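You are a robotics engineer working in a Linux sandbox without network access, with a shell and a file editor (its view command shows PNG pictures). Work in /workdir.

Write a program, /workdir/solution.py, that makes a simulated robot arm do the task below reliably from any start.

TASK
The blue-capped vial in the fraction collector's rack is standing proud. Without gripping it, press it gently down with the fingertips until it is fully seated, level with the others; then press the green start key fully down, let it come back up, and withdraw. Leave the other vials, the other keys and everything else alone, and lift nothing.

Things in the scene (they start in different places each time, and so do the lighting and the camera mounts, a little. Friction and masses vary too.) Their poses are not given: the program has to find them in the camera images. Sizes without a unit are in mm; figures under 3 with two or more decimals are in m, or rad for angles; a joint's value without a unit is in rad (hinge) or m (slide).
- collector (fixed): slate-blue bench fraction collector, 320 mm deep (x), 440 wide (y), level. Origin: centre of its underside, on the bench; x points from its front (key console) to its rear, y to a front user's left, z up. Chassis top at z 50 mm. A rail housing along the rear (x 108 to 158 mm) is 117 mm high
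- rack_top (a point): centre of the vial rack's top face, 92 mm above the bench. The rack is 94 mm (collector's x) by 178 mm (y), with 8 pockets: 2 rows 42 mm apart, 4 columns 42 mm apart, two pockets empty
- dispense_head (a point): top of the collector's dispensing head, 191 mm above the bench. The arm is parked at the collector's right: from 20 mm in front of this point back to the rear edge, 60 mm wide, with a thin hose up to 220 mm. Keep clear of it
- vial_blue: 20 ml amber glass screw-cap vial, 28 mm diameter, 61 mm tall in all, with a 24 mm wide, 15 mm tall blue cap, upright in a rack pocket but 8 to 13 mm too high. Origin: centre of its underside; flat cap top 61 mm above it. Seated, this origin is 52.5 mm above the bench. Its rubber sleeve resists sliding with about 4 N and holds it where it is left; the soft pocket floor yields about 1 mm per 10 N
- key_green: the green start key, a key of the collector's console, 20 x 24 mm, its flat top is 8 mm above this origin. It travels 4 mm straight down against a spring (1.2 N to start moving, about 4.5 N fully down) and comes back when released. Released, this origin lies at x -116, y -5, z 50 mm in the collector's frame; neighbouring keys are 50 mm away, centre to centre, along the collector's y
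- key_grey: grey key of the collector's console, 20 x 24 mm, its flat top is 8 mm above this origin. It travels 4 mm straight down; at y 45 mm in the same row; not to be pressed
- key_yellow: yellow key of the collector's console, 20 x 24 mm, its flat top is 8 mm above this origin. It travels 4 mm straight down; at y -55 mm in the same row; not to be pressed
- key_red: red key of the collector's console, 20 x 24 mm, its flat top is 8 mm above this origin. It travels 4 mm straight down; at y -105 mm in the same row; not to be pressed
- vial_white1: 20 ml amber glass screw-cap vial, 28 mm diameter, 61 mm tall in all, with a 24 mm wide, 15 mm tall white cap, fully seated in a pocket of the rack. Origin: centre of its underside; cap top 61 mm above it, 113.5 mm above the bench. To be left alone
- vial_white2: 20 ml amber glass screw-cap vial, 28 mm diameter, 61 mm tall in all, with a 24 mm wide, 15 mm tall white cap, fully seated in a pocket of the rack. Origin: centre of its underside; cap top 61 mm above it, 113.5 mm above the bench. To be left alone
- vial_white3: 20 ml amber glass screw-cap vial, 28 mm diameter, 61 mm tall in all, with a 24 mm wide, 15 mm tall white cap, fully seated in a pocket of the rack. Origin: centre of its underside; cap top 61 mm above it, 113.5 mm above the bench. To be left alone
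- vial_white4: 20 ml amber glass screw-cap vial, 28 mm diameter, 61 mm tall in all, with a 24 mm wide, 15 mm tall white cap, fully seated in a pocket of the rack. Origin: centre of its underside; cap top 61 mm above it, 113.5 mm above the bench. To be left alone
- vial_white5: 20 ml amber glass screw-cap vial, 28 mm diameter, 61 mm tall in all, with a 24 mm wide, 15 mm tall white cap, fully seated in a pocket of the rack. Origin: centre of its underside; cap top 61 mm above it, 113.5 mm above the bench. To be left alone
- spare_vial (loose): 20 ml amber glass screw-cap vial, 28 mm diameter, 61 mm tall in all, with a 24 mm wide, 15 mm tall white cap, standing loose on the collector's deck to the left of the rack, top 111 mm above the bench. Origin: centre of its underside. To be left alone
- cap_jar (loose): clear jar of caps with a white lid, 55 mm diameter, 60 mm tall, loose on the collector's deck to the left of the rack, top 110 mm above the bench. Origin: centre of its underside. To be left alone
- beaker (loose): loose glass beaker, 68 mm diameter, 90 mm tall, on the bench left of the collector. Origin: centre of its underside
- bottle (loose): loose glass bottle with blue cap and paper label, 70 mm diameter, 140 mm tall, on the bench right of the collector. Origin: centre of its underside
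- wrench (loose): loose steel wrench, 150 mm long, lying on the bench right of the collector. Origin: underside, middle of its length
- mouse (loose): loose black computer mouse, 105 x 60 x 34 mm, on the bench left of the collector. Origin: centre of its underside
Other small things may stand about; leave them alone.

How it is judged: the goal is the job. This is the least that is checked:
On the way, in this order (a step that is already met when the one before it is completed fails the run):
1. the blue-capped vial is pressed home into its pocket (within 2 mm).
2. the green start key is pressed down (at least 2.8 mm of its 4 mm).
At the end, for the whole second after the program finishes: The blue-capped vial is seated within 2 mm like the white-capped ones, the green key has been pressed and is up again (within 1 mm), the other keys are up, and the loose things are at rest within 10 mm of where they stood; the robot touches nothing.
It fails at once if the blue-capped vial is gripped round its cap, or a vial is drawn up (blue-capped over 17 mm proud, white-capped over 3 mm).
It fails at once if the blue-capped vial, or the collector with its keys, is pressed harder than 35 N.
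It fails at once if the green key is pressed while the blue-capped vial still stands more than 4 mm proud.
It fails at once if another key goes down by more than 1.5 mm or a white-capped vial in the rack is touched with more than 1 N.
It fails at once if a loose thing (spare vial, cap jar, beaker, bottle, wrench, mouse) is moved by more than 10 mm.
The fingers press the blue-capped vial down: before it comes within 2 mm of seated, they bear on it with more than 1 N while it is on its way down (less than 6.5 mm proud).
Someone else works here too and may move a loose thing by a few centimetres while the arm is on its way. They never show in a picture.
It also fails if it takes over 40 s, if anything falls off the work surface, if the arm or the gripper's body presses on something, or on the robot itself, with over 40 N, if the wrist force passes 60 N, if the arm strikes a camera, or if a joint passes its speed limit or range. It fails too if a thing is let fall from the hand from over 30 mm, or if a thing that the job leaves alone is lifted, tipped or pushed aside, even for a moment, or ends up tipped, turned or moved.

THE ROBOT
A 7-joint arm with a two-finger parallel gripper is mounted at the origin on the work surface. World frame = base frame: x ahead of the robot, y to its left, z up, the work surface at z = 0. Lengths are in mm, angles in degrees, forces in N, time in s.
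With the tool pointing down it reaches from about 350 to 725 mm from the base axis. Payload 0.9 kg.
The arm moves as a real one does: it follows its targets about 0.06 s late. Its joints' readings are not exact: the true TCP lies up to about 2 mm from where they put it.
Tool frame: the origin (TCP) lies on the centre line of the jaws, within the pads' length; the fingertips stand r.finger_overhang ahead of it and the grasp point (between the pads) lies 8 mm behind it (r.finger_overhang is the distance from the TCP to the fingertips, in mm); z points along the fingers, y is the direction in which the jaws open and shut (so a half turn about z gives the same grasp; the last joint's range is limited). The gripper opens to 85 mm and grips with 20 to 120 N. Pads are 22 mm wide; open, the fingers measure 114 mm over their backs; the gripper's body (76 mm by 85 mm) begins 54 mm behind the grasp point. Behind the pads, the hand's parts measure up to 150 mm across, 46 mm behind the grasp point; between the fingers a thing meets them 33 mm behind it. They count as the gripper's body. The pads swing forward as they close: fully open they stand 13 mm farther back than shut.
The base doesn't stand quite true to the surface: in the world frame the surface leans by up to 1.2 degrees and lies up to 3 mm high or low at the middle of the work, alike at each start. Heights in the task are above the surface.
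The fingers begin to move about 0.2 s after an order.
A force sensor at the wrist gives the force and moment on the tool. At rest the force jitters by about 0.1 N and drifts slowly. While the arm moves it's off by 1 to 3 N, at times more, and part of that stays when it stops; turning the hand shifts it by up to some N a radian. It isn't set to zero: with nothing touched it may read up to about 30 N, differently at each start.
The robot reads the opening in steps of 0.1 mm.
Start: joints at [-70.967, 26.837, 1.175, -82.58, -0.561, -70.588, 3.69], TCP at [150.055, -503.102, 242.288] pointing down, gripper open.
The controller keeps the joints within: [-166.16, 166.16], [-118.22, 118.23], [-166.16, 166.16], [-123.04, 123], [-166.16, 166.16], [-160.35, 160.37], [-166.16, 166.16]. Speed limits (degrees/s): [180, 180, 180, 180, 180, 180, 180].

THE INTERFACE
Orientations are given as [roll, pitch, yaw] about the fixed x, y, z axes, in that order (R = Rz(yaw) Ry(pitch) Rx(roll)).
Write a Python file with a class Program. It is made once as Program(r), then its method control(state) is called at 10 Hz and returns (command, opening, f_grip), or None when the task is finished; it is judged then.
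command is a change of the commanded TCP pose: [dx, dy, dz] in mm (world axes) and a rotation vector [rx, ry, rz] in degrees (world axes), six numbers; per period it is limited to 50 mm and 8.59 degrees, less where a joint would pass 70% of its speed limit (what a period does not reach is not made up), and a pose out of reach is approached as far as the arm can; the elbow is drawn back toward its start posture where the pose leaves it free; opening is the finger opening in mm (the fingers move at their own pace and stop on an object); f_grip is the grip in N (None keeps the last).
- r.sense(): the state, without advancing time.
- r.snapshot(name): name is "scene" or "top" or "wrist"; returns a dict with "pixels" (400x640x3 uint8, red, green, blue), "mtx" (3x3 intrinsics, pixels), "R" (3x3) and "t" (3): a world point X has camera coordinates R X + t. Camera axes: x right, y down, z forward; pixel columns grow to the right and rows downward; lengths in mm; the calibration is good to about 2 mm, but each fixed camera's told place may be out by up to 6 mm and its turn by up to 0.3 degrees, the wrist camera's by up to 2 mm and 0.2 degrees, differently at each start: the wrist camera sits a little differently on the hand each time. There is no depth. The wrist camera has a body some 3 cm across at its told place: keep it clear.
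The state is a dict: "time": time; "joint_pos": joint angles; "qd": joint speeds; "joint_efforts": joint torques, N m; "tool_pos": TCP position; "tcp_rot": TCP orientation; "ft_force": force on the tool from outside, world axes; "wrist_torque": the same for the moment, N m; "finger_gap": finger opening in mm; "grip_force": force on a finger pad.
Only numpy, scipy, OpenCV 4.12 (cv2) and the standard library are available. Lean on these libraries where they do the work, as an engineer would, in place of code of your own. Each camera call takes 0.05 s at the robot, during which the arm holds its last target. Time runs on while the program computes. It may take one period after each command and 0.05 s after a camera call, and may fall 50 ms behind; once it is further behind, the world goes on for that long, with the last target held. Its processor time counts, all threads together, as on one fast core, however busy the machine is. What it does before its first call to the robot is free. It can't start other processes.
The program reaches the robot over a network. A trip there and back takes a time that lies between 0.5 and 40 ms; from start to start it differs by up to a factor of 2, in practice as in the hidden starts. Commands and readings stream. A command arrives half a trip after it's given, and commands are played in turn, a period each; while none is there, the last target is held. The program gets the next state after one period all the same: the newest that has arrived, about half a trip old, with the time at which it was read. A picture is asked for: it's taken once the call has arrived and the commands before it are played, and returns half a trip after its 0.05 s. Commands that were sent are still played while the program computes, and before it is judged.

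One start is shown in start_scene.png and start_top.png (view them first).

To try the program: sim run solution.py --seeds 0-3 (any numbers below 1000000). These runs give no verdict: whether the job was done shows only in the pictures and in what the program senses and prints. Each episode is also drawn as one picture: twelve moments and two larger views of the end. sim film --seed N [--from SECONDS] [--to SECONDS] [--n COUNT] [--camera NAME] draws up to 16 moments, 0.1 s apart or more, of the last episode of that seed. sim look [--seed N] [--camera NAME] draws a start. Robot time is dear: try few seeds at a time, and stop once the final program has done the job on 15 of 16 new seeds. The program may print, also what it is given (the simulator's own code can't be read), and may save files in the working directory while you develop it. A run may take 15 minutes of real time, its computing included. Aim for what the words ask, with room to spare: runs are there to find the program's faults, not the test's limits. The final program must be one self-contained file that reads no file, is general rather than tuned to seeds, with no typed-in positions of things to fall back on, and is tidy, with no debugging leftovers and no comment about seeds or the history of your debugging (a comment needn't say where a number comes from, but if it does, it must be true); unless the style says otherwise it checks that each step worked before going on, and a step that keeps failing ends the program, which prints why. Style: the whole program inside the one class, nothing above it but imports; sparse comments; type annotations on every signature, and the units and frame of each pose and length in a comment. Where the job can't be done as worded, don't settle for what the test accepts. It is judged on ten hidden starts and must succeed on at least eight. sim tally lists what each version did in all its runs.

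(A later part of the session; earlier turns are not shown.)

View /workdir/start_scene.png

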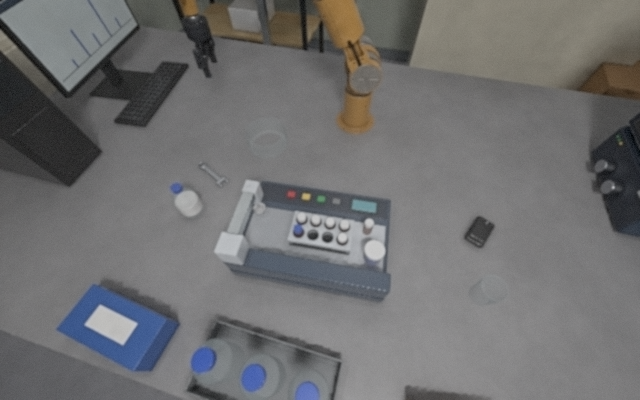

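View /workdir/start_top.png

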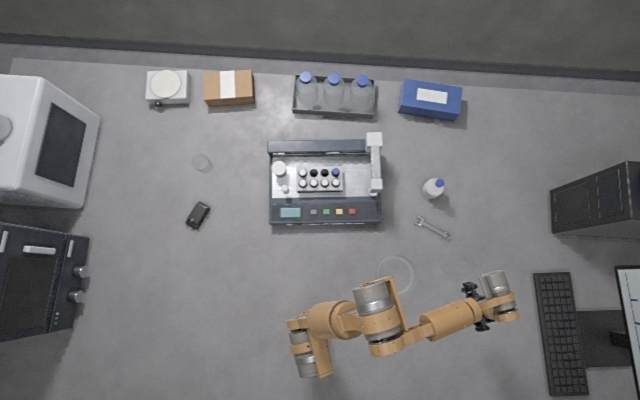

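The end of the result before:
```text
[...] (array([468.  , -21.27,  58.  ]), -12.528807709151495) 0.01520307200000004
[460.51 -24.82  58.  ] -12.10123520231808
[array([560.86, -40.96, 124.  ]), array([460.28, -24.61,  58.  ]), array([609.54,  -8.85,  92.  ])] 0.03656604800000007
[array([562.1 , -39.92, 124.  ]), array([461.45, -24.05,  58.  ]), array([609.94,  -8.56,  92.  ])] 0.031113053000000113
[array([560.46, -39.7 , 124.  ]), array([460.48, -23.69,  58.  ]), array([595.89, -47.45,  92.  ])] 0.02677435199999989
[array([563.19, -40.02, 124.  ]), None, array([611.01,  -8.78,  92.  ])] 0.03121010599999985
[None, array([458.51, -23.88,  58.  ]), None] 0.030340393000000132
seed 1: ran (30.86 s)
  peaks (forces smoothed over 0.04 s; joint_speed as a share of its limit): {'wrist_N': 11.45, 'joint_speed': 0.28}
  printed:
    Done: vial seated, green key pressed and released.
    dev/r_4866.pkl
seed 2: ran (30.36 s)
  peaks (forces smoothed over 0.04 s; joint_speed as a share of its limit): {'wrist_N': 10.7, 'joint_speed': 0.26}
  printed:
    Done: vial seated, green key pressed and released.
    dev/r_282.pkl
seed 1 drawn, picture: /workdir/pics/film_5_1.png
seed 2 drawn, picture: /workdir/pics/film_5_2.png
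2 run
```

```bash
cd /workdir; cat > dev/f.py <<'E'
import sys,pickle,numpy as np,cv2
np.set_printoptions(precision=2,suppress=True,linewidth=200)
rows=[]
for i in sys.argv[1:]:
    d=pickle.load(open(f'dev/r_{i}.pkl','rb'));L=d['log'];print(d['cap'],d['key'])
    dz=np.r_[0,np.diff(L[:,6])]
    for l,z in zip(L,dz):
        if l[6]<150 and abs(z)<1: print('%.1f cmd %.2f z %.2f exy %.1f %.1f  F %.1f %.1f %.2f'%(l[0],l[6],l[3],l[1]-l[4],l[2]-l[5],*l[7:10]))
    V=[v['pixels'][...,::-1] for v in d['views'] if v['name']=='wrist'][2:]
    rows.append(np.vstack([cv2.resize(v,(480,300)) for v in V]))
m=np.hstack(rows);h=m.shape[0]//2
cv2.imwrite('pics/m.png',np.hstack([m[:h],m[h:]]))
E
python3 dev/f.py 4866 282
```

View /workdir/pics/m.png

View /workdir/pics/film_5_1.png

```text
[631.66  54.15 126.5 ] [481.21  58.52  58.  ]
8.2 cmd 146.50 z 147.87 exy 0.1 -0.7  F 2.4 0.5 -3.82
8.3 cmd 146.50 z 146.92 exy 0.1 -0.5  F 2.3 0.3 -3.11
8.4 cmd 146.50 z 146.93 exy -0.1 -0.4  F 2.4 0.2 -3.18
8.5 cmd 146.50 z 146.94 exy -0.3 -0.4  F 2.4 0.1 -3.07
8.6 cmd 146.50 z 146.95 exy -0.4 -0.4  F 2.3 0.2 -3.13
8.7 cmd 146.50 z 146.79 exy -0.6 -0.4  F 2.3 0.0 -3.17
8.8 cmd 146.50 z 146.48 exy -0.8 -0.4  F 2.5 0.3 -3.15
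8.9 cmd 145.90 z 146.36 exy -0.9 -0.4  F 2.1 0.1 -3.32
9.0 cmd 145.30 z 146.43 exy -0.5 -0.4  F 2.2 0.2 -3.25
9.1 cmd 144.70 z 146.01 exy -0.3 -0.4  F 2.4 -0.1 -3.21
9.2 cmd 144.11 z 145.50 exy -0.1 -0.3  F 2.3 0.0 -2.98
9.3 cmd 143.51 z 145.02 exy 0.1 -0.3  F 2.4 0.3 -3.23
9.4 cmd 142.91 z 144.57 exy 0.2 -0.3  F 2.3 0.3 -3.09
9.5 cmd 142.31 z 144.11 exy 0.4 -0.3  F 2.3 0.1 -3.22
9.6 cmd 141.72 z 143.65 exy 0.6 -0.3  F 2.3 0.3 -3.06
9.7 cmd 141.13 z 143.20 exy 0.8 -0.3  F 2.5 0.3 -3.00
9.8 cmd 140.54 z 142.75 exy 1.0 -0.2  F 2.4 0.1 -2.89
9.9 cmd 139.95 z 142.24 exy 1.1 -0.3  F 2.3 0.1 -3.07
10.0 cmd 139.35 z 141.35 exy 0.7 -0.3  F 2.3 0.1 -3.28
10.1 cmd 138.76 z 140.53 exy 0.4 -0.3  F 2.2 0.1 -2.86
10.2 cmd 138.18 z 139.83 exy 0.2 -0.3  F 2.6 0.1 -2.93
10.3 cmd 137.58 z 139.17 exy 0.2 -0.3  F 2.6 0.0 -3.23
10.4 cmd 136.98 z 138.55 exy 0.1 -0.3  F 2.6 0.1 -3.08
10.5 cmd 136.39 z 137.93 exy 0.1 -0.3  F 2.8 0.1 -3.04
10.6 cmd 135.79 z 137.31 exy 0.1 -0.3  F 2.7 0.2 -3.27
10.7 cmd 135.19 z 136.73 exy 0.1 -0.3  F 2.7 0.1 -3.14
10.8 cmd 134.59 z 136.12 exy 0.1 -0.3  F 2.4 0.1 -3.20
10.9 cmd 134.00 z 135.52 exy 0.1 -0.4  F 2.8 0.2 -3.10
11.0 cmd 133.40 z 134.91 exy 0.1 -0.3  F 2.5 0.1 -3.30
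11.1 cmd 132.80 z 134.32 exy 0.1 -0.3  F 2.7 0.3 -3.15
11.2 cmd 132.20 z 133.71 exy 0.0 -0.3  F 2.6 0.1 -3.07
11.3 cmd 131.60 z 133.12 exy 0.0 -0.3  F 2.5 0.2 -3.26
11.4 cmd 131.00 z 132.53 exy 0.1 -0.3  F 2.8 0.0 -3.53
11.5 cmd 130.40 z 131.92 exy 0.0 -0.3  F 2.8 -0.1 -3.32
11.6 cmd 129.80 z 131.32 exy 0.1 -0.3  F 2.4 0.1 -3.27
11.7 cmd 129.35 z 130.91 exy 0.1 -0.4  F 1.9 0.2 0.01
11.8 cmd 128.91 z 130.89 exy 0.1 -0.4  F 1.0 0.1 0.24
11.9 cmd 128.48 z 130.31 exy 0.1 -0.4  F 1.2 0.1 0.47
12.0 cmd 128.04 z 129.62 exy 0.1 -0.4  F 1.5 -0.3 0.37
12.1 cmd 127.61 z 129.06 exy 0.1 -0.4  F 1.3 -0.2 0.29
12.2 cmd 127.18 z 128.56 exy 0.1 -0.4  F 1.4 0.1 0.50
12.3 cmd 126.74 z 128.08 exy 0.1 -0.4  F 1.5 0.1 0.46
12.4 cmd 126.32 z 127.64 exy 0.1 -0.4  F 1.4 -0.1 0.64
12.5 cmd 125.91 z 127.21 exy 0.1 -0.4  F 1.5 0.1 0.81
12.6 cmd 125.49 z 126.78 exy 0.1 -0.4  F 1.6 0.2 0.74
12.7 cmd 125.08 z 126.36 exy 0.1 -0.4  F 1.7 -0.0 1.02
12.8 cmd 124.66 z 125.95 exy 0.1 -0.4  F 1.6 0.2 0.67
12.9 cmd 124.23 z 125.53 exy 0.1 -0.4  F 1.8 0.1 0.52
13.0 cmd 123.81 z 125.08 exy 0.1 -0.4  F 1.7 -0.2 0.70
13.1 cmd 123.39 z 124.67 exy 0.1 -0.4  F 1.8 0.2 0.73
13.2 cmd 122.98 z 124.26 exy 0.1 -0.4  F 1.8 -0.0 0.94
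13.3 cmd 122.56 z 123.84 exy 0.1 -0.4  F 2.1 0.1 0.62
13.4 cmd 122.13 z 123.42 exy 0.1 -0.4  F 2.0 -0.2 0.51
13.5 cmd 121.72 z 122.99 exy 0.1 -0.4  F 2.1 0.1 0.88
13.6 cmd 121.30 z 122.58 exy 0.1 -0.4  F 2.4 -0.1 0.61
13.7 cmd 120.97 z 122.32 exy 0.1 -0.4  F 1.7 0.2 2.77
13.8 cmd 120.65 z 122.31 exy 0.2 -0.4  F 1.3 -0.0 2.88
13.9 cmd 120.41 z 122.30 exy 0.2 -0.4  F 0.9 0.1 4.49
14.0 cmd 120.20 z 122.28 exy 0.2 -0.4  F 0.4 0.3 5.31
14.1 cmd 120.03 z 122.26 exy 0.2 -0.4  F 0.1 0.2 6.17
14.2 cmd 120.03 z 122.25 exy 0.2 -0.4  F -0.4 0.4 8.13
14.3 cmd 120.03 z 122.23 exy 0.2 -0.4  F -0.2 0.5 8.01
14.4 cmd 120.03 z 122.25 exy 0.2 -0.4  F -0.4 0.4 7.63
14.5 cmd 120.03 z 122.24 exy 0.2 -0.4  F -0.2 0.5 7.60
14.6 cmd 120.03 z 122.24 exy 0.2 -0.4  F -0.4 0.4 7.60
14.7 cmd 120.03 z 122.25 exy 0.2 -0.4  F -0.1 0.3 7.27
19.9 cmd 78.00 z 79.46 exy 0.4 -0.9  F 2.5 0.0 -3.59
20.0 cmd 78.00 z 78.44 exy 0.3 -0.9  F 2.5 0.2 -3.33
20.1 cmd 78.00 z 78.44 exy 0.3 -0.9  F 2.5 0.1 -3.21
20.2 cmd 78.00 z 78.40 exy 0.3 -0.7  F 2.4 0.1 -3.21
20.3 cmd 78.00 z 78.38 exy 0.2 -0.5  F 2.4 0.0 -3.33
20.4 cmd 78.00 z 78.36 exy 0.1 -0.0  F 2.5 0.1 -3.41
20.5 cmd 78.00 z 78.37 exy 0.0 0.2  F 2.7 0.1 -3.36
20.6 cmd 77.60 z 78.45 exy 0.0 -0.0  F 2.5 -0.2 -3.37
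20.7 cmd 77.20 z 78.49 exy -0.1 -0.2  F 2.7 -0.1 -3.33
20.8 cmd 76.81 z 78.46 exy 0.1 -0.2  F 2.5 -0.3 -3.06
20.9 cmd 76.41 z 78.01 exy 0.2 -0.2  F 2.3 -0.3 -3.36
21.0 cmd 76.02 z 77.49 exy 0.3 -0.2  F 2.5 0.0 -3.23
21.1 cmd 75.62 z 77.05 exy 0.4 -0.2  F 2.5 -0.2 -3.29
21.2 cmd 75.23 z 76.57 exy 0.2 -0.3  F 2.6 -0.1 -3.26
21.3 cmd 74.83 z 76.09 exy 0.1 -0.3  F 2.6 -0.1 -3.19
21.4 cmd 74.43 z 75.67 exy 0.1 -0.3  F 2.6 -0.0 -3.32
21.5 cmd 74.04 z 75.27 exy 0.1 -0.3  F 2.4 -0.0 -3.34
21.6 cmd 73.65 z 74.85 exy 0.1 -0.3  F 2.4 -0.1 -2.93
21.7 cmd 73.26 z 74.46 exy 0.0 -0.3  F 2.4 0.0 -3.04
21.8 cmd 72.88 z 74.08 exy 0.1 -0.3  F 2.6 -0.1 -2.97
21.9 cmd 72.49 z 73.70 exy 0.1 -0.3  F 2.4 -0.0 -3.22
22.0 cmd 72.09 z 73.30 exy 0.0 -0.3  F 2.6 0.1 -3.31
22.1 cmd 71.69 z 72.90 exy 0.0 -0.3  F 2.5 0.2 -3.25
22.2 cmd 71.30 z 72.50 exy 0.1 -0.3  F 2.6 0.1 -3.25
22.3 cmd 70.90 z 72.12 exy 0.1 -0.3  F 2.6 -0.0 -3.27
22.4 cmd 70.51 z 71.72 exy 0.0 -0.3  F 2.4 0.1 -3.17
22.5 cmd 70.12 z 71.32 exy 0.1 -0.3  F 2.4 0.0 -3.10
22.6 cmd 69.74 z 70.92 exy 0.0 -0.3  F 2.5 0.2 -2.91
22.7 cmd 69.34 z 70.54 exy 0.0 -0.3  F 2.4 0.1 -3.18
22.8 cmd 68.96 z 70.16 exy 0.1 -0.3  F 2.6 0.3 -2.99
22.9 cmd 68.57 z 69.76 exy 0.1 -0.3  F 2.6 0.3 -3.01
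23.0 cmd 68.19 z 69.39 exy 0.1 -0.3  F 2.6 0.3 -2.91
23.1 cmd 67.80 z 69.00 exy 0.0 -0.3  F 2.4 0.4 -3.04
23.2 cmd 67.41 z 68.61 exy 0.1 -0.4  F 2.6 0.4 -3.02
23.3 cmd 67.03 z 68.23 exy 0.1 -0.3  F 2.5 0.1 -2.98
23.4 cmd 66.65 z 67.84 exy 0.0 -0.3  F 2.4 0.2 -2.94
23.5 cmd 66.26 z 67.46 exy 0.1 -0.3  F 2.6 0.3 -2.98
23.6 cmd 65.87 z 67.07 exy 0.1 -0.3  F 2.5 0.3 -3.09
23.7 cmd 65.48 z 66.68 exy 0.0 -0.3  F 2.7 0.2 -3.15
23.8 cmd 65.09 z 66.31 exy 0.1 -0.3  F 2.6 0.1 -3.02
23.9 cmd 64.75 z 65.98 exy 0.1 -0.3  F 2.2 0.3 -1.88
24.0 cmd 64.42 z 65.66 exy 0.1 -0.4  F 2.1 0.3 -1.60
24.1 cmd 64.09 z 65.31 exy 0.1 -0.3  F 2.0 0.2 -1.60
24.2 cmd 63.77 z 64.96 exy 0.1 -0.4  F 1.9 0.1 -1.13
24.3 cmd 63.47 z 64.63 exy 0.1 -0.3  F 1.9 0.2 -0.88
24.4 cmd 63.17 z 64.33 exy 0.1 -0.4  F 1.7 0.3 -0.80
24.5 cmd 62.87 z 64.02 exy 0.1 -0.4  F 1.9 0.3 -0.56
24.6 cmd 62.60 z 63.72 exy 0.1 -0.4  F 1.8 0.2 -0.10
24.7 cmd 62.32 z 63.44 exy 0.1 -0.3  F 1.6 0.3 -0.18
24.8 cmd 62.06 z 63.15 exy 0.1 -0.4  F 1.8 0.3 0.28
24.9 cmd 61.81 z 62.88 exy 0.1 -0.4  F 1.6 0.2 0.36
25.0 cmd 61.56 z 62.62 exy 0.1 -0.4  F 1.8 0.1 0.68
25.1 cmd 61.33 z 62.38 exy 0.1 -0.4  F 1.7 0.2 0.92
25.2 cmd 61.11 z 62.13 exy 0.1 -0.4  F 1.5 0.2 1.26
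25.3 cmd 60.97 z 62.04 exy 0.1 -0.4  F 1.3 0.3 3.55
25.4 cmd 60.87 z 62.01 exy 0.1 -0.4  F 0.8 0.4 4.39
25.5 cmd 60.87 z 62.00 exy 0.1 -0.4  F 0.8 0.7 5.32
25.6 cmd 60.87 z 61.99 exy 0.1 -0.4  F 0.3 0.6 5.71
25.7 cmd 60.87 z 62.00 exy 0.1 -0.4  F 0.6 0.6 5.37
25.8 cmd 60.87 z 61.99 exy 0.1 -0.4  F 0.6 0.6 5.24
25.9 cmd 60.87 z 61.99 exy 0.1 -0.4  F 0.4 0.5 5.07
26.0 cmd 60.87 z 62.00 exy 0.1 -0.4  F 0.6 0.6 4.85
26.1 cmd 61.27 z 62.01 exy 0.1 -0.4  F 0.7 0.4 4.82
26.3 cmd 61.67 z 62.01 exy 0.1 -0.4  F 1.0 0.6 4.55
26.4 cmd 62.07 z 62.01 exy 0.1 -0.4  F 1.1 0.6 4.22
26.5 cmd 62.47 z 62.01 exy 0.1 -0.4  F 1.2 0.4 4.21
26.6 cmd 62.87 z 62.04 exy 0.1 -0.4  F 1.2 0.5 3.85
26.7 cmd 63.27 z 62.03 exy 0.1 -0.4  F 1.6 0.5 3.70
26.8 cmd 63.67 z 62.05 exy 0.1 -0.4  F 2.4 0.7 3.11
26.9 cmd 64.07 z 62.05 exy 0.0 -0.4  F 3.6 0.8 2.57
27.0 cmd 64.47 z 62.07 exy 0.1 -0.4  F 4.5 0.7 1.97
27.1 cmd 64.87 z 62.09 exy 0.0 -0.4  F 6.0 1.0 1.05
27.2 cmd 65.27 z 62.97 exy 0.0 -0.4  F 6.4 0.7 0.26
27.3 cmd 65.67 z 64.11 exy -0.3 -0.4  F 5.0 0.5 -0.69
27.4 cmd 66.07 z 64.91 exy -0.8 -0.5  F 4.5 0.5 -1.36
27.5 cmd 66.47 z 65.53 exy -1.0 -0.6  F 3.8 0.5 -2.02
27.6 cmd 66.87 z 66.14 exy -1.0 -0.6  F 3.6 0.1 -2.55
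27.7 cmd 67.27 z 66.48 exy -1.4 -0.5  F 2.3 -0.0 -3.55
27.8 cmd 67.67 z 67.04 exy -1.1 -0.4  F 2.3 0.0 -3.26
27.9 cmd 68.07 z 67.74 exy -0.6 -0.3  F 2.5 0.2 -3.28
28.0 cmd 68.47 z 68.29 exy -0.3 -0.2  F 2.5 0.3 -3.13
28.1 cmd 68.87 z 68.76 exy -0.2 -0.2  F 2.6 0.3 -3.33
[560.09 -40.71 126.5 ] [457.8  -23.88  58.  ]
7.9 cmd 146.50 z 147.83 exy 0.1 -0.7  F -0.7 -1.1 -11.15
8.0 cmd 146.50 z 146.89 exy 0.1 -0.5  F -0.3 -0.9 -10.78
8.1 cmd 146.50 z 146.92 exy -0.0 -0.4  F -0.3 -0.9 -10.73
8.2 cmd 146.50 z 146.94 exy -0.2 -0.3  F -0.4 -1.0 -10.94
8.3 cmd 146.50 z 146.98 exy -0.3 -0.3  F -0.4 -0.8 -10.97
8.4 cmd 146.50 z 147.01 exy -0.4 -0.3  F -0.2 -1.0 -10.68
8.5 cmd 146.50 z 146.82 exy -0.6 -0.3  F -0.4 -1.1 -11.08
8.6 cmd 145.90 z 146.58 exy -0.8 -0.3  F -0.3 -1.2 -11.08
8.7 cmd 145.30 z 146.30 exy -0.9 -0.3  F -0.4 -1.1 -11.08
8.8 cmd 144.71 z 145.80 exy -0.7 -0.3  F -0.1 -1.4 -10.83
8.9 cmd 144.11 z 145.28 exy -0.5 -0.3  F -0.3 -1.0 -10.91
9.0 cmd 143.51 z 144.81 exy -0.3 -0.3  F -0.4 -0.9 -10.88
9.1 cmd 142.91 z 144.33 exy -0.1 -0.3  F -0.4 -0.9 -10.92
9.2 cmd 142.31 z 143.88 exy 0.1 -0.3  F -0.3 -1.1 -11.11
9.3 cmd 141.71 z 143.41 exy 0.3 -0.3  F -0.2 -1.0 -10.98
9.4 cmd 141.12 z 142.95 exy 0.5 -0.3  F -0.5 -0.9 -10.88
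9.5 cmd 140.52 z 142.49 exy 0.8 -0.4  F -0.4 -1.2 -10.86
9.6 cmd 139.93 z 142.03 exy 1.0 -0.4  F -0.5 -1.0 -10.79
9.7 cmd 139.33 z 141.57 exy 1.2 -0.4  F -0.3 -1.1 -10.81
9.8 cmd 138.73 z 140.90 exy 1.1 -0.4  F -0.5 -0.9 -11.05
9.9 cmd 138.13 z 140.03 exy 0.6 -0.4  F -0.5 -1.2 -11.00
10.0 cmd 137.54 z 139.26 exy 0.4 -0.3  F -0.6 -0.9 -10.86
10.1 cmd 136.94 z 138.57 exy 0.2 -0.3  F -0.4 -1.0 -11.18
10.2 cmd 136.34 z 137.93 exy 0.2 -0.3  F -0.5 -1.0 -11.11
10.3 cmd 135.74 z 137.29 exy 0.1 -0.3  F -0.3 -1.0 -11.13
10.4 cmd 135.14 z 136.68 exy 0.1 -0.3  F -0.4 -0.9 -10.91
10.5 cmd 134.54 z 136.08 exy 0.1 -0.3  F -0.4 -0.9 -11.00
10.6 cmd 133.94 z 135.47 exy 0.1 -0.3  F -0.4 -1.1 -11.14
10.7 cmd 133.34 z 134.87 exy 0.0 -0.3  F -0.1 -0.7 -11.06
10.8 cmd 132.74 z 134.26 exy 0.0 -0.3  F -0.3 -0.8 -10.95
10.9 cmd 132.14 z 133.65 exy 0.0 -0.3  F -0.3 -1.2 -11.02
11.0 cmd 131.71 z 133.47 exy 0.1 -0.4  F -1.5 -0.9 -7.28
11.1 cmd 131.28 z 133.04 exy 0.1 -0.4  F -1.7 -0.6 -7.18
11.2 cmd 130.86 z 132.44 exy 0.1 -0.4  F -1.4 -0.9 -7.13
11.3 cmd 130.44 z 131.88 exy 0.1 -0.4  F -1.5 -0.8 -6.98
11.4 cmd 130.02 z 131.38 exy 0.1 -0.4  F -1.4 -0.8 -7.03
11.5 cmd 129.60 z 130.92 exy 0.1 -0.4  F -1.5 -0.8 -7.16
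11.6 cmd 129.17 z 130.49 exy 0.1 -0.4  F -1.5 -0.6 -7.28
11.7 cmd 128.74 z 130.05 exy 0.1 -0.4  F -1.2 -0.9 -7.20
11.8 cmd 128.32 z 129.61 exy 0.1 -0.4  F -1.0 -1.0 -7.16
11.9 cmd 127.89 z 129.17 exy 0.1 -0.4  F -1.0 -0.7 -7.20
12.0 cmd 127.47 z 128.75 exy 0.1 -0.3  F -1.0 -1.0 -7.01
12.1 cmd 127.04 z 128.32 exy 0.1 -0.4  F -0.9 -0.8 -7.37
12.2 cmd 126.60 z 127.90 exy 0.1 -0.4  F -0.7 -1.0 -7.35
12.3 cmd 126.17 z 127.47 exy 0.1 -0.4  F -0.7 -1.0 -7.36
12.4 cmd 125.74 z 127.05 exy 0.1 -0.4  F -0.9 -0.8 -7.26
12.5 cmd 125.32 z 126.60 exy 0.1 -0.4  F -0.7 -1.1 -7.19
12.6 cmd 124.88 z 126.16 exy 0.1 -0.4  F -0.8 -1.2 -7.43
12.7 cmd 124.46 z 125.73 exy 0.1 -0.4  F -0.6 -1.2 -7.06
12.8 cmd 124.03 z 125.30 exy 0.1 -0.4  F -0.7 -1.0 -7.11
12.9 cmd 123.60 z 124.89 exy 0.1 -0.4  F -0.6 -1.0 -7.28
13.0 cmd 123.17 z 124.45 exy 0.1 -0.4  F -0.6 -1.0 -7.33
13.1 cmd 122.75 z 124.03 exy 0.1 -0.4  F -0.4 -1.2 -7.16
13.2 cmd 122.31 z 123.60 exy 0.1 -0.4  F -0.6 -1.2 -7.33
13.3 cmd 121.88 z 123.18 exy 0.1 -0.4  F -0.6 -1.0 -7.30
13.4 cmd 121.45 z 122.73 exy 0.1 -0.4  F -0.5 -1.2 -7.36
13.5 cmd 121.03 z 122.31 exy 0.1 -0.4  F -0.5 -1.0 -7.09
13.6 cmd 120.73 z 122.11 exy 0.1 -0.4  F -1.3 -0.8 -4.47
13.7 cmd 120.46 z 122.11 exy 0.2 -0.4  F -1.9 -0.9 -3.63
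13.8 cmd 120.31 z 122.07 exy 0.2 -0.4  F -2.4 -0.5 -1.30
13.9 cmd 120.31 z 122.07 exy 0.2 -0.4  F -2.7 -0.5 -0.62
14.0 cmd 120.31 z 122.07 exy 0.2 -0.4  F -2.8 -0.6 -0.53
14.1 cmd 120.31 z 122.07 exy 0.2 -0.4  F -2.4 -0.4 -0.72
14.2 cmd 120.31 z 122.07 exy 0.2 -0.4  F -2.6 -0.6 -1.02
14.3 cmd 120.31 z 122.06 exy 0.2 -0.4  F -2.3 -0.6 -1.22
14.4 cmd 120.31 z 122.07 exy 0.2 -0.4  F -2.3 -0.6 -1.32
19.5 cmd 78.00 z 79.45 exy 0.2 -0.6  F -0.4 -0.9 -11.42
19.6 cmd 78.00 z 78.42 exy 0.2 -0.6  F -0.7 -0.8 -11.03
19.7 cmd 78.00 z 78.40 exy 0.2 -0.5  F -0.6 -1.0 -10.85
19.8 cmd 78.00 z 78.40 exy 0.1 -0.4  F -0.7 -0.7 -11.06
19.9 cmd 78.00 z 78.39 exy 0.1 -0.4  F -0.6 -0.9 -11.08
20.0 cmd 78.00 z 78.38 exy 0.1 -0.3  F -0.7 -1.0 -11.07
20.1 cmd 78.00 z 78.37 exy 0.1 0.2  F -0.6 -0.8 -11.15
20.2 cmd 77.60 z 78.37 exy 0.1 0.4  F -0.7 -0.7 -11.11
20.3 cmd 77.21 z 78.45 exy 0.0 0.1  F -0.6 -0.9 -10.92
20.4 cmd 76.81 z 78.47 exy 0.3 -0.1  F -0.4 -0.9 -11.11
20.5 cmd 76.41 z 78.05 exy 0.3 -0.1  F -0.7 -0.8 -11.19
20.6 cmd 76.01 z 77.54 exy 0.4 -0.2  F -0.3 -0.7 -10.97
20.7 cmd 75.61 z 76.96 exy 0.2 -0.3  F -0.3 -0.7 -11.18
20.8 cmd 75.21 z 76.48 exy 0.1 -0.3  F -0.6 -0.9 -11.13
20.9 cmd 74.82 z 76.06 exy 0.1 -0.3  F -0.6 -0.9 -10.94
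21.0 cmd 74.43 z 75.64 exy 0.1 -0.3  F -0.3 -0.7 -10.89
21.1 cmd 74.03 z 75.25 exy 0.1 -0.3  F -0.5 -0.6 -11.04
21.2 cmd 73.64 z 74.85 exy 0.1 -0.3  F -0.6 -0.7 -10.85
21.3 cmd 73.24 z 74.46 exy 0.1 -0.3  F -0.5 -0.6 -11.06
21.4 cmd 72.84 z 74.06 exy 0.1 -0.3  F -0.4 -0.9 -11.11
21.5 cmd 72.44 z 73.66 exy 0.0 -0.3  F -0.4 -0.7 -11.08
21.6 cmd 72.04 z 73.26 exy 0.0 -0.3  F -0.5 -0.8 -11.12
21.7 cmd 71.65 z 72.85 exy 0.0 -0.3  F -0.3 -0.8 -10.81
21.8 cmd 71.25 z 72.46 exy 0.0 -0.3  F -0.5 -0.8 -11.06
21.9 cmd 70.86 z 72.07 exy 0.0 -0.3  F -0.4 -1.1 -10.99
22.0 cmd 70.47 z 71.67 exy 0.0 -0.3  F -0.2 -1.1 -10.88
22.1 cmd 70.07 z 71.28 exy 0.1 -0.3  F -0.4 -1.0 -10.95
22.2 cmd 69.68 z 70.89 exy 0.0 -0.3  F -0.2 -0.9 -10.81
22.3 cmd 69.29 z 70.50 exy 0.0 -0.3  F -0.2 -0.8 -10.82
22.4 cmd 68.91 z 70.10 exy 0.0 -0.3  F -0.3 -1.2 -10.79
22.5 cmd 68.52 z 69.72 exy 0.0 -0.3  F -0.5 -1.1 -10.82
22.6 cmd 68.12 z 69.33 exy 0.0 -0.3  F -0.5 -1.2 -10.92
22.7 cmd 67.74 z 68.93 exy 0.0 -0.3  F -0.5 -1.0 -10.83
22.8 cmd 67.34 z 68.55 exy 0.0 -0.3  F -0.4 -1.0 -10.96
22.9 cmd 66.95 z 68.16 exy 0.0 -0.3  F -0.6 -1.1 -10.92
23.0 cmd 66.56 z 67.77 exy 0.0 -0.3  F -0.6 -0.9 -10.88
23.1 cmd 66.17 z 67.37 exy 0.0 -0.3  F -0.6 -1.2 -10.73
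23.2 cmd 65.78 z 66.98 exy 0.0 -0.3  F -0.4 -0.9 -10.78
23.3 cmd 65.40 z 66.59 exy 0.0 -0.3  F -0.5 -0.9 -10.63
23.4 cmd 65.01 z 66.21 exy 0.0 -0.3  F -0.5 -0.8 -10.79
23.5 cmd 64.68 z 65.91 exy 0.0 -0.3  F -1.0 -0.8 -9.31
23.6 cmd 64.36 z 65.57 exy 0.0 -0.3  F -0.9 -0.7 -9.19
23.7 cmd 64.04 z 65.23 exy 0.1 -0.3  F -1.2 -0.8 -8.99
23.8 cmd 63.74 z 64.91 exy 0.1 -0.3  F -1.4 -0.9 -8.46
23.9 cmd 63.45 z 64.58 exy 0.1 -0.3  F -1.3 -0.8 -8.17
24.0 cmd 63.17 z 64.29 exy 0.1 -0.3  F -1.2 -0.7 -8.17
24.1 cmd 62.90 z 63.99 exy 0.1 -0.3  F -1.1 -0.5 -7.68
24.2 cmd 62.63 z 63.72 exy 0.1 -0.3  F -1.2 -0.6 -7.56
24.3 cmd 62.37 z 63.45 exy 0.1 -0.3  F -1.3 -0.8 -7.61
24.4 cmd 62.12 z 63.18 exy 0.1 -0.4  F -1.3 -0.8 -7.17
24.5 cmd 61.87 z 62.92 exy 0.1 -0.4  F -1.3 -0.8 -7.08
24.6 cmd 61.64 z 62.67 exy 0.1 -0.3  F -1.3 -0.7 -6.89
24.7 cmd 61.41 z 62.43 exy 0.1 -0.3  F -1.6 -0.9 -6.58
24.8 cmd 61.19 z 62.20 exy 0.1 -0.3  F -1.4 -0.7 -6.50
24.9 cmd 61.07 z 62.06 exy 0.1 -0.4  F -1.9 -0.4 -3.84
25.0 cmd 61.07 z 62.04 exy 0.1 -0.4  F -2.2 -0.4 -2.75
25.1 cmd 61.07 z 62.03 exy 0.1 -0.4  F -2.1 -0.4 -2.89
25.2 cmd 61.07 z 62.04 exy 0.1 -0.4  F -2.3 -0.5 -2.87
25.3 cmd 61.07 z 62.04 exy 0.1 -0.4  F -2.0 -0.5 -3.29
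25.4 cmd 61.07 z 62.05 exy 0.1 -0.3  F -2.2 -0.4 -3.30
25.5 cmd 61.07 z 62.05 exy 0.1 -0.3  F -2.2 -0.5 -3.35
25.6 cmd 61.47 z 62.06 exy 0.1 -0.4  F -2.1 -0.5 -3.56
25.8 cmd 61.87 z 62.07 exy 0.1 -0.4  F -1.9 -0.5 -3.73
25.9 cmd 62.27 z 62.07 exy 0.1 -0.3  F -1.7 -0.5 -4.15
26.0 cmd 62.67 z 62.07 exy 0.1 -0.4  F -1.6 -0.4 -4.33
26.1 cmd 63.07 z 62.07 exy 0.1 -0.3  F -1.4 -0.4 -4.71
26.2 cmd 63.47 z 62.10 exy 0.1 -0.3  F -1.0 -0.5 -5.23
26.3 cmd 63.87 z 62.10 exy 0.0 -0.4  F 0.3 -0.7 -5.83
26.4 cmd 64.27 z 62.13 exy -0.0 -0.4  F 3.0 -0.9 -6.38
26.5 cmd 64.67 z 62.81 exy -0.0 -0.3  F 3.2 -1.1 -7.18
26.6 cmd 65.07 z 63.76 exy -0.4 -0.3  F 2.1 -1.2 -7.99
26.7 cmd 65.47 z 64.49 exy -0.8 -0.4  F 1.7 -1.2 -8.54
26.8 cmd 65.87 z 65.13 exy -0.9 -0.3  F 1.2 -1.4 -9.09
26.9 cmd 66.27 z 65.68 exy -0.9 -0.3  F 0.3 -1.4 -9.37
27.0 cmd 66.67 z 66.17 exy -0.9 -0.3  F -0.1 -1.3 -10.16
27.1 cmd 67.07 z 66.47 exy -1.2 -0.3  F -0.6 -1.1 -10.94
27.2 cmd 67.47 z 66.99 exy -0.9 -0.3  F -0.4 -1.0 -11.00
27.3 cmd 67.87 z 67.62 exy -0.5 -0.3  F -0.6 -0.8 -10.95
27.4 cmd 68.27 z 68.12 exy -0.3 -0.2  F -0.6 -0.8 -11.27
27.5 cmd 68.67 z 68.58 exy -0.1 -0.2  F -0.7 -1.2 -11.10
27.6 cmd 69.07 z 69.02 exy -0.1 -0.2  F -0.7 -1.4 -11.08
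```

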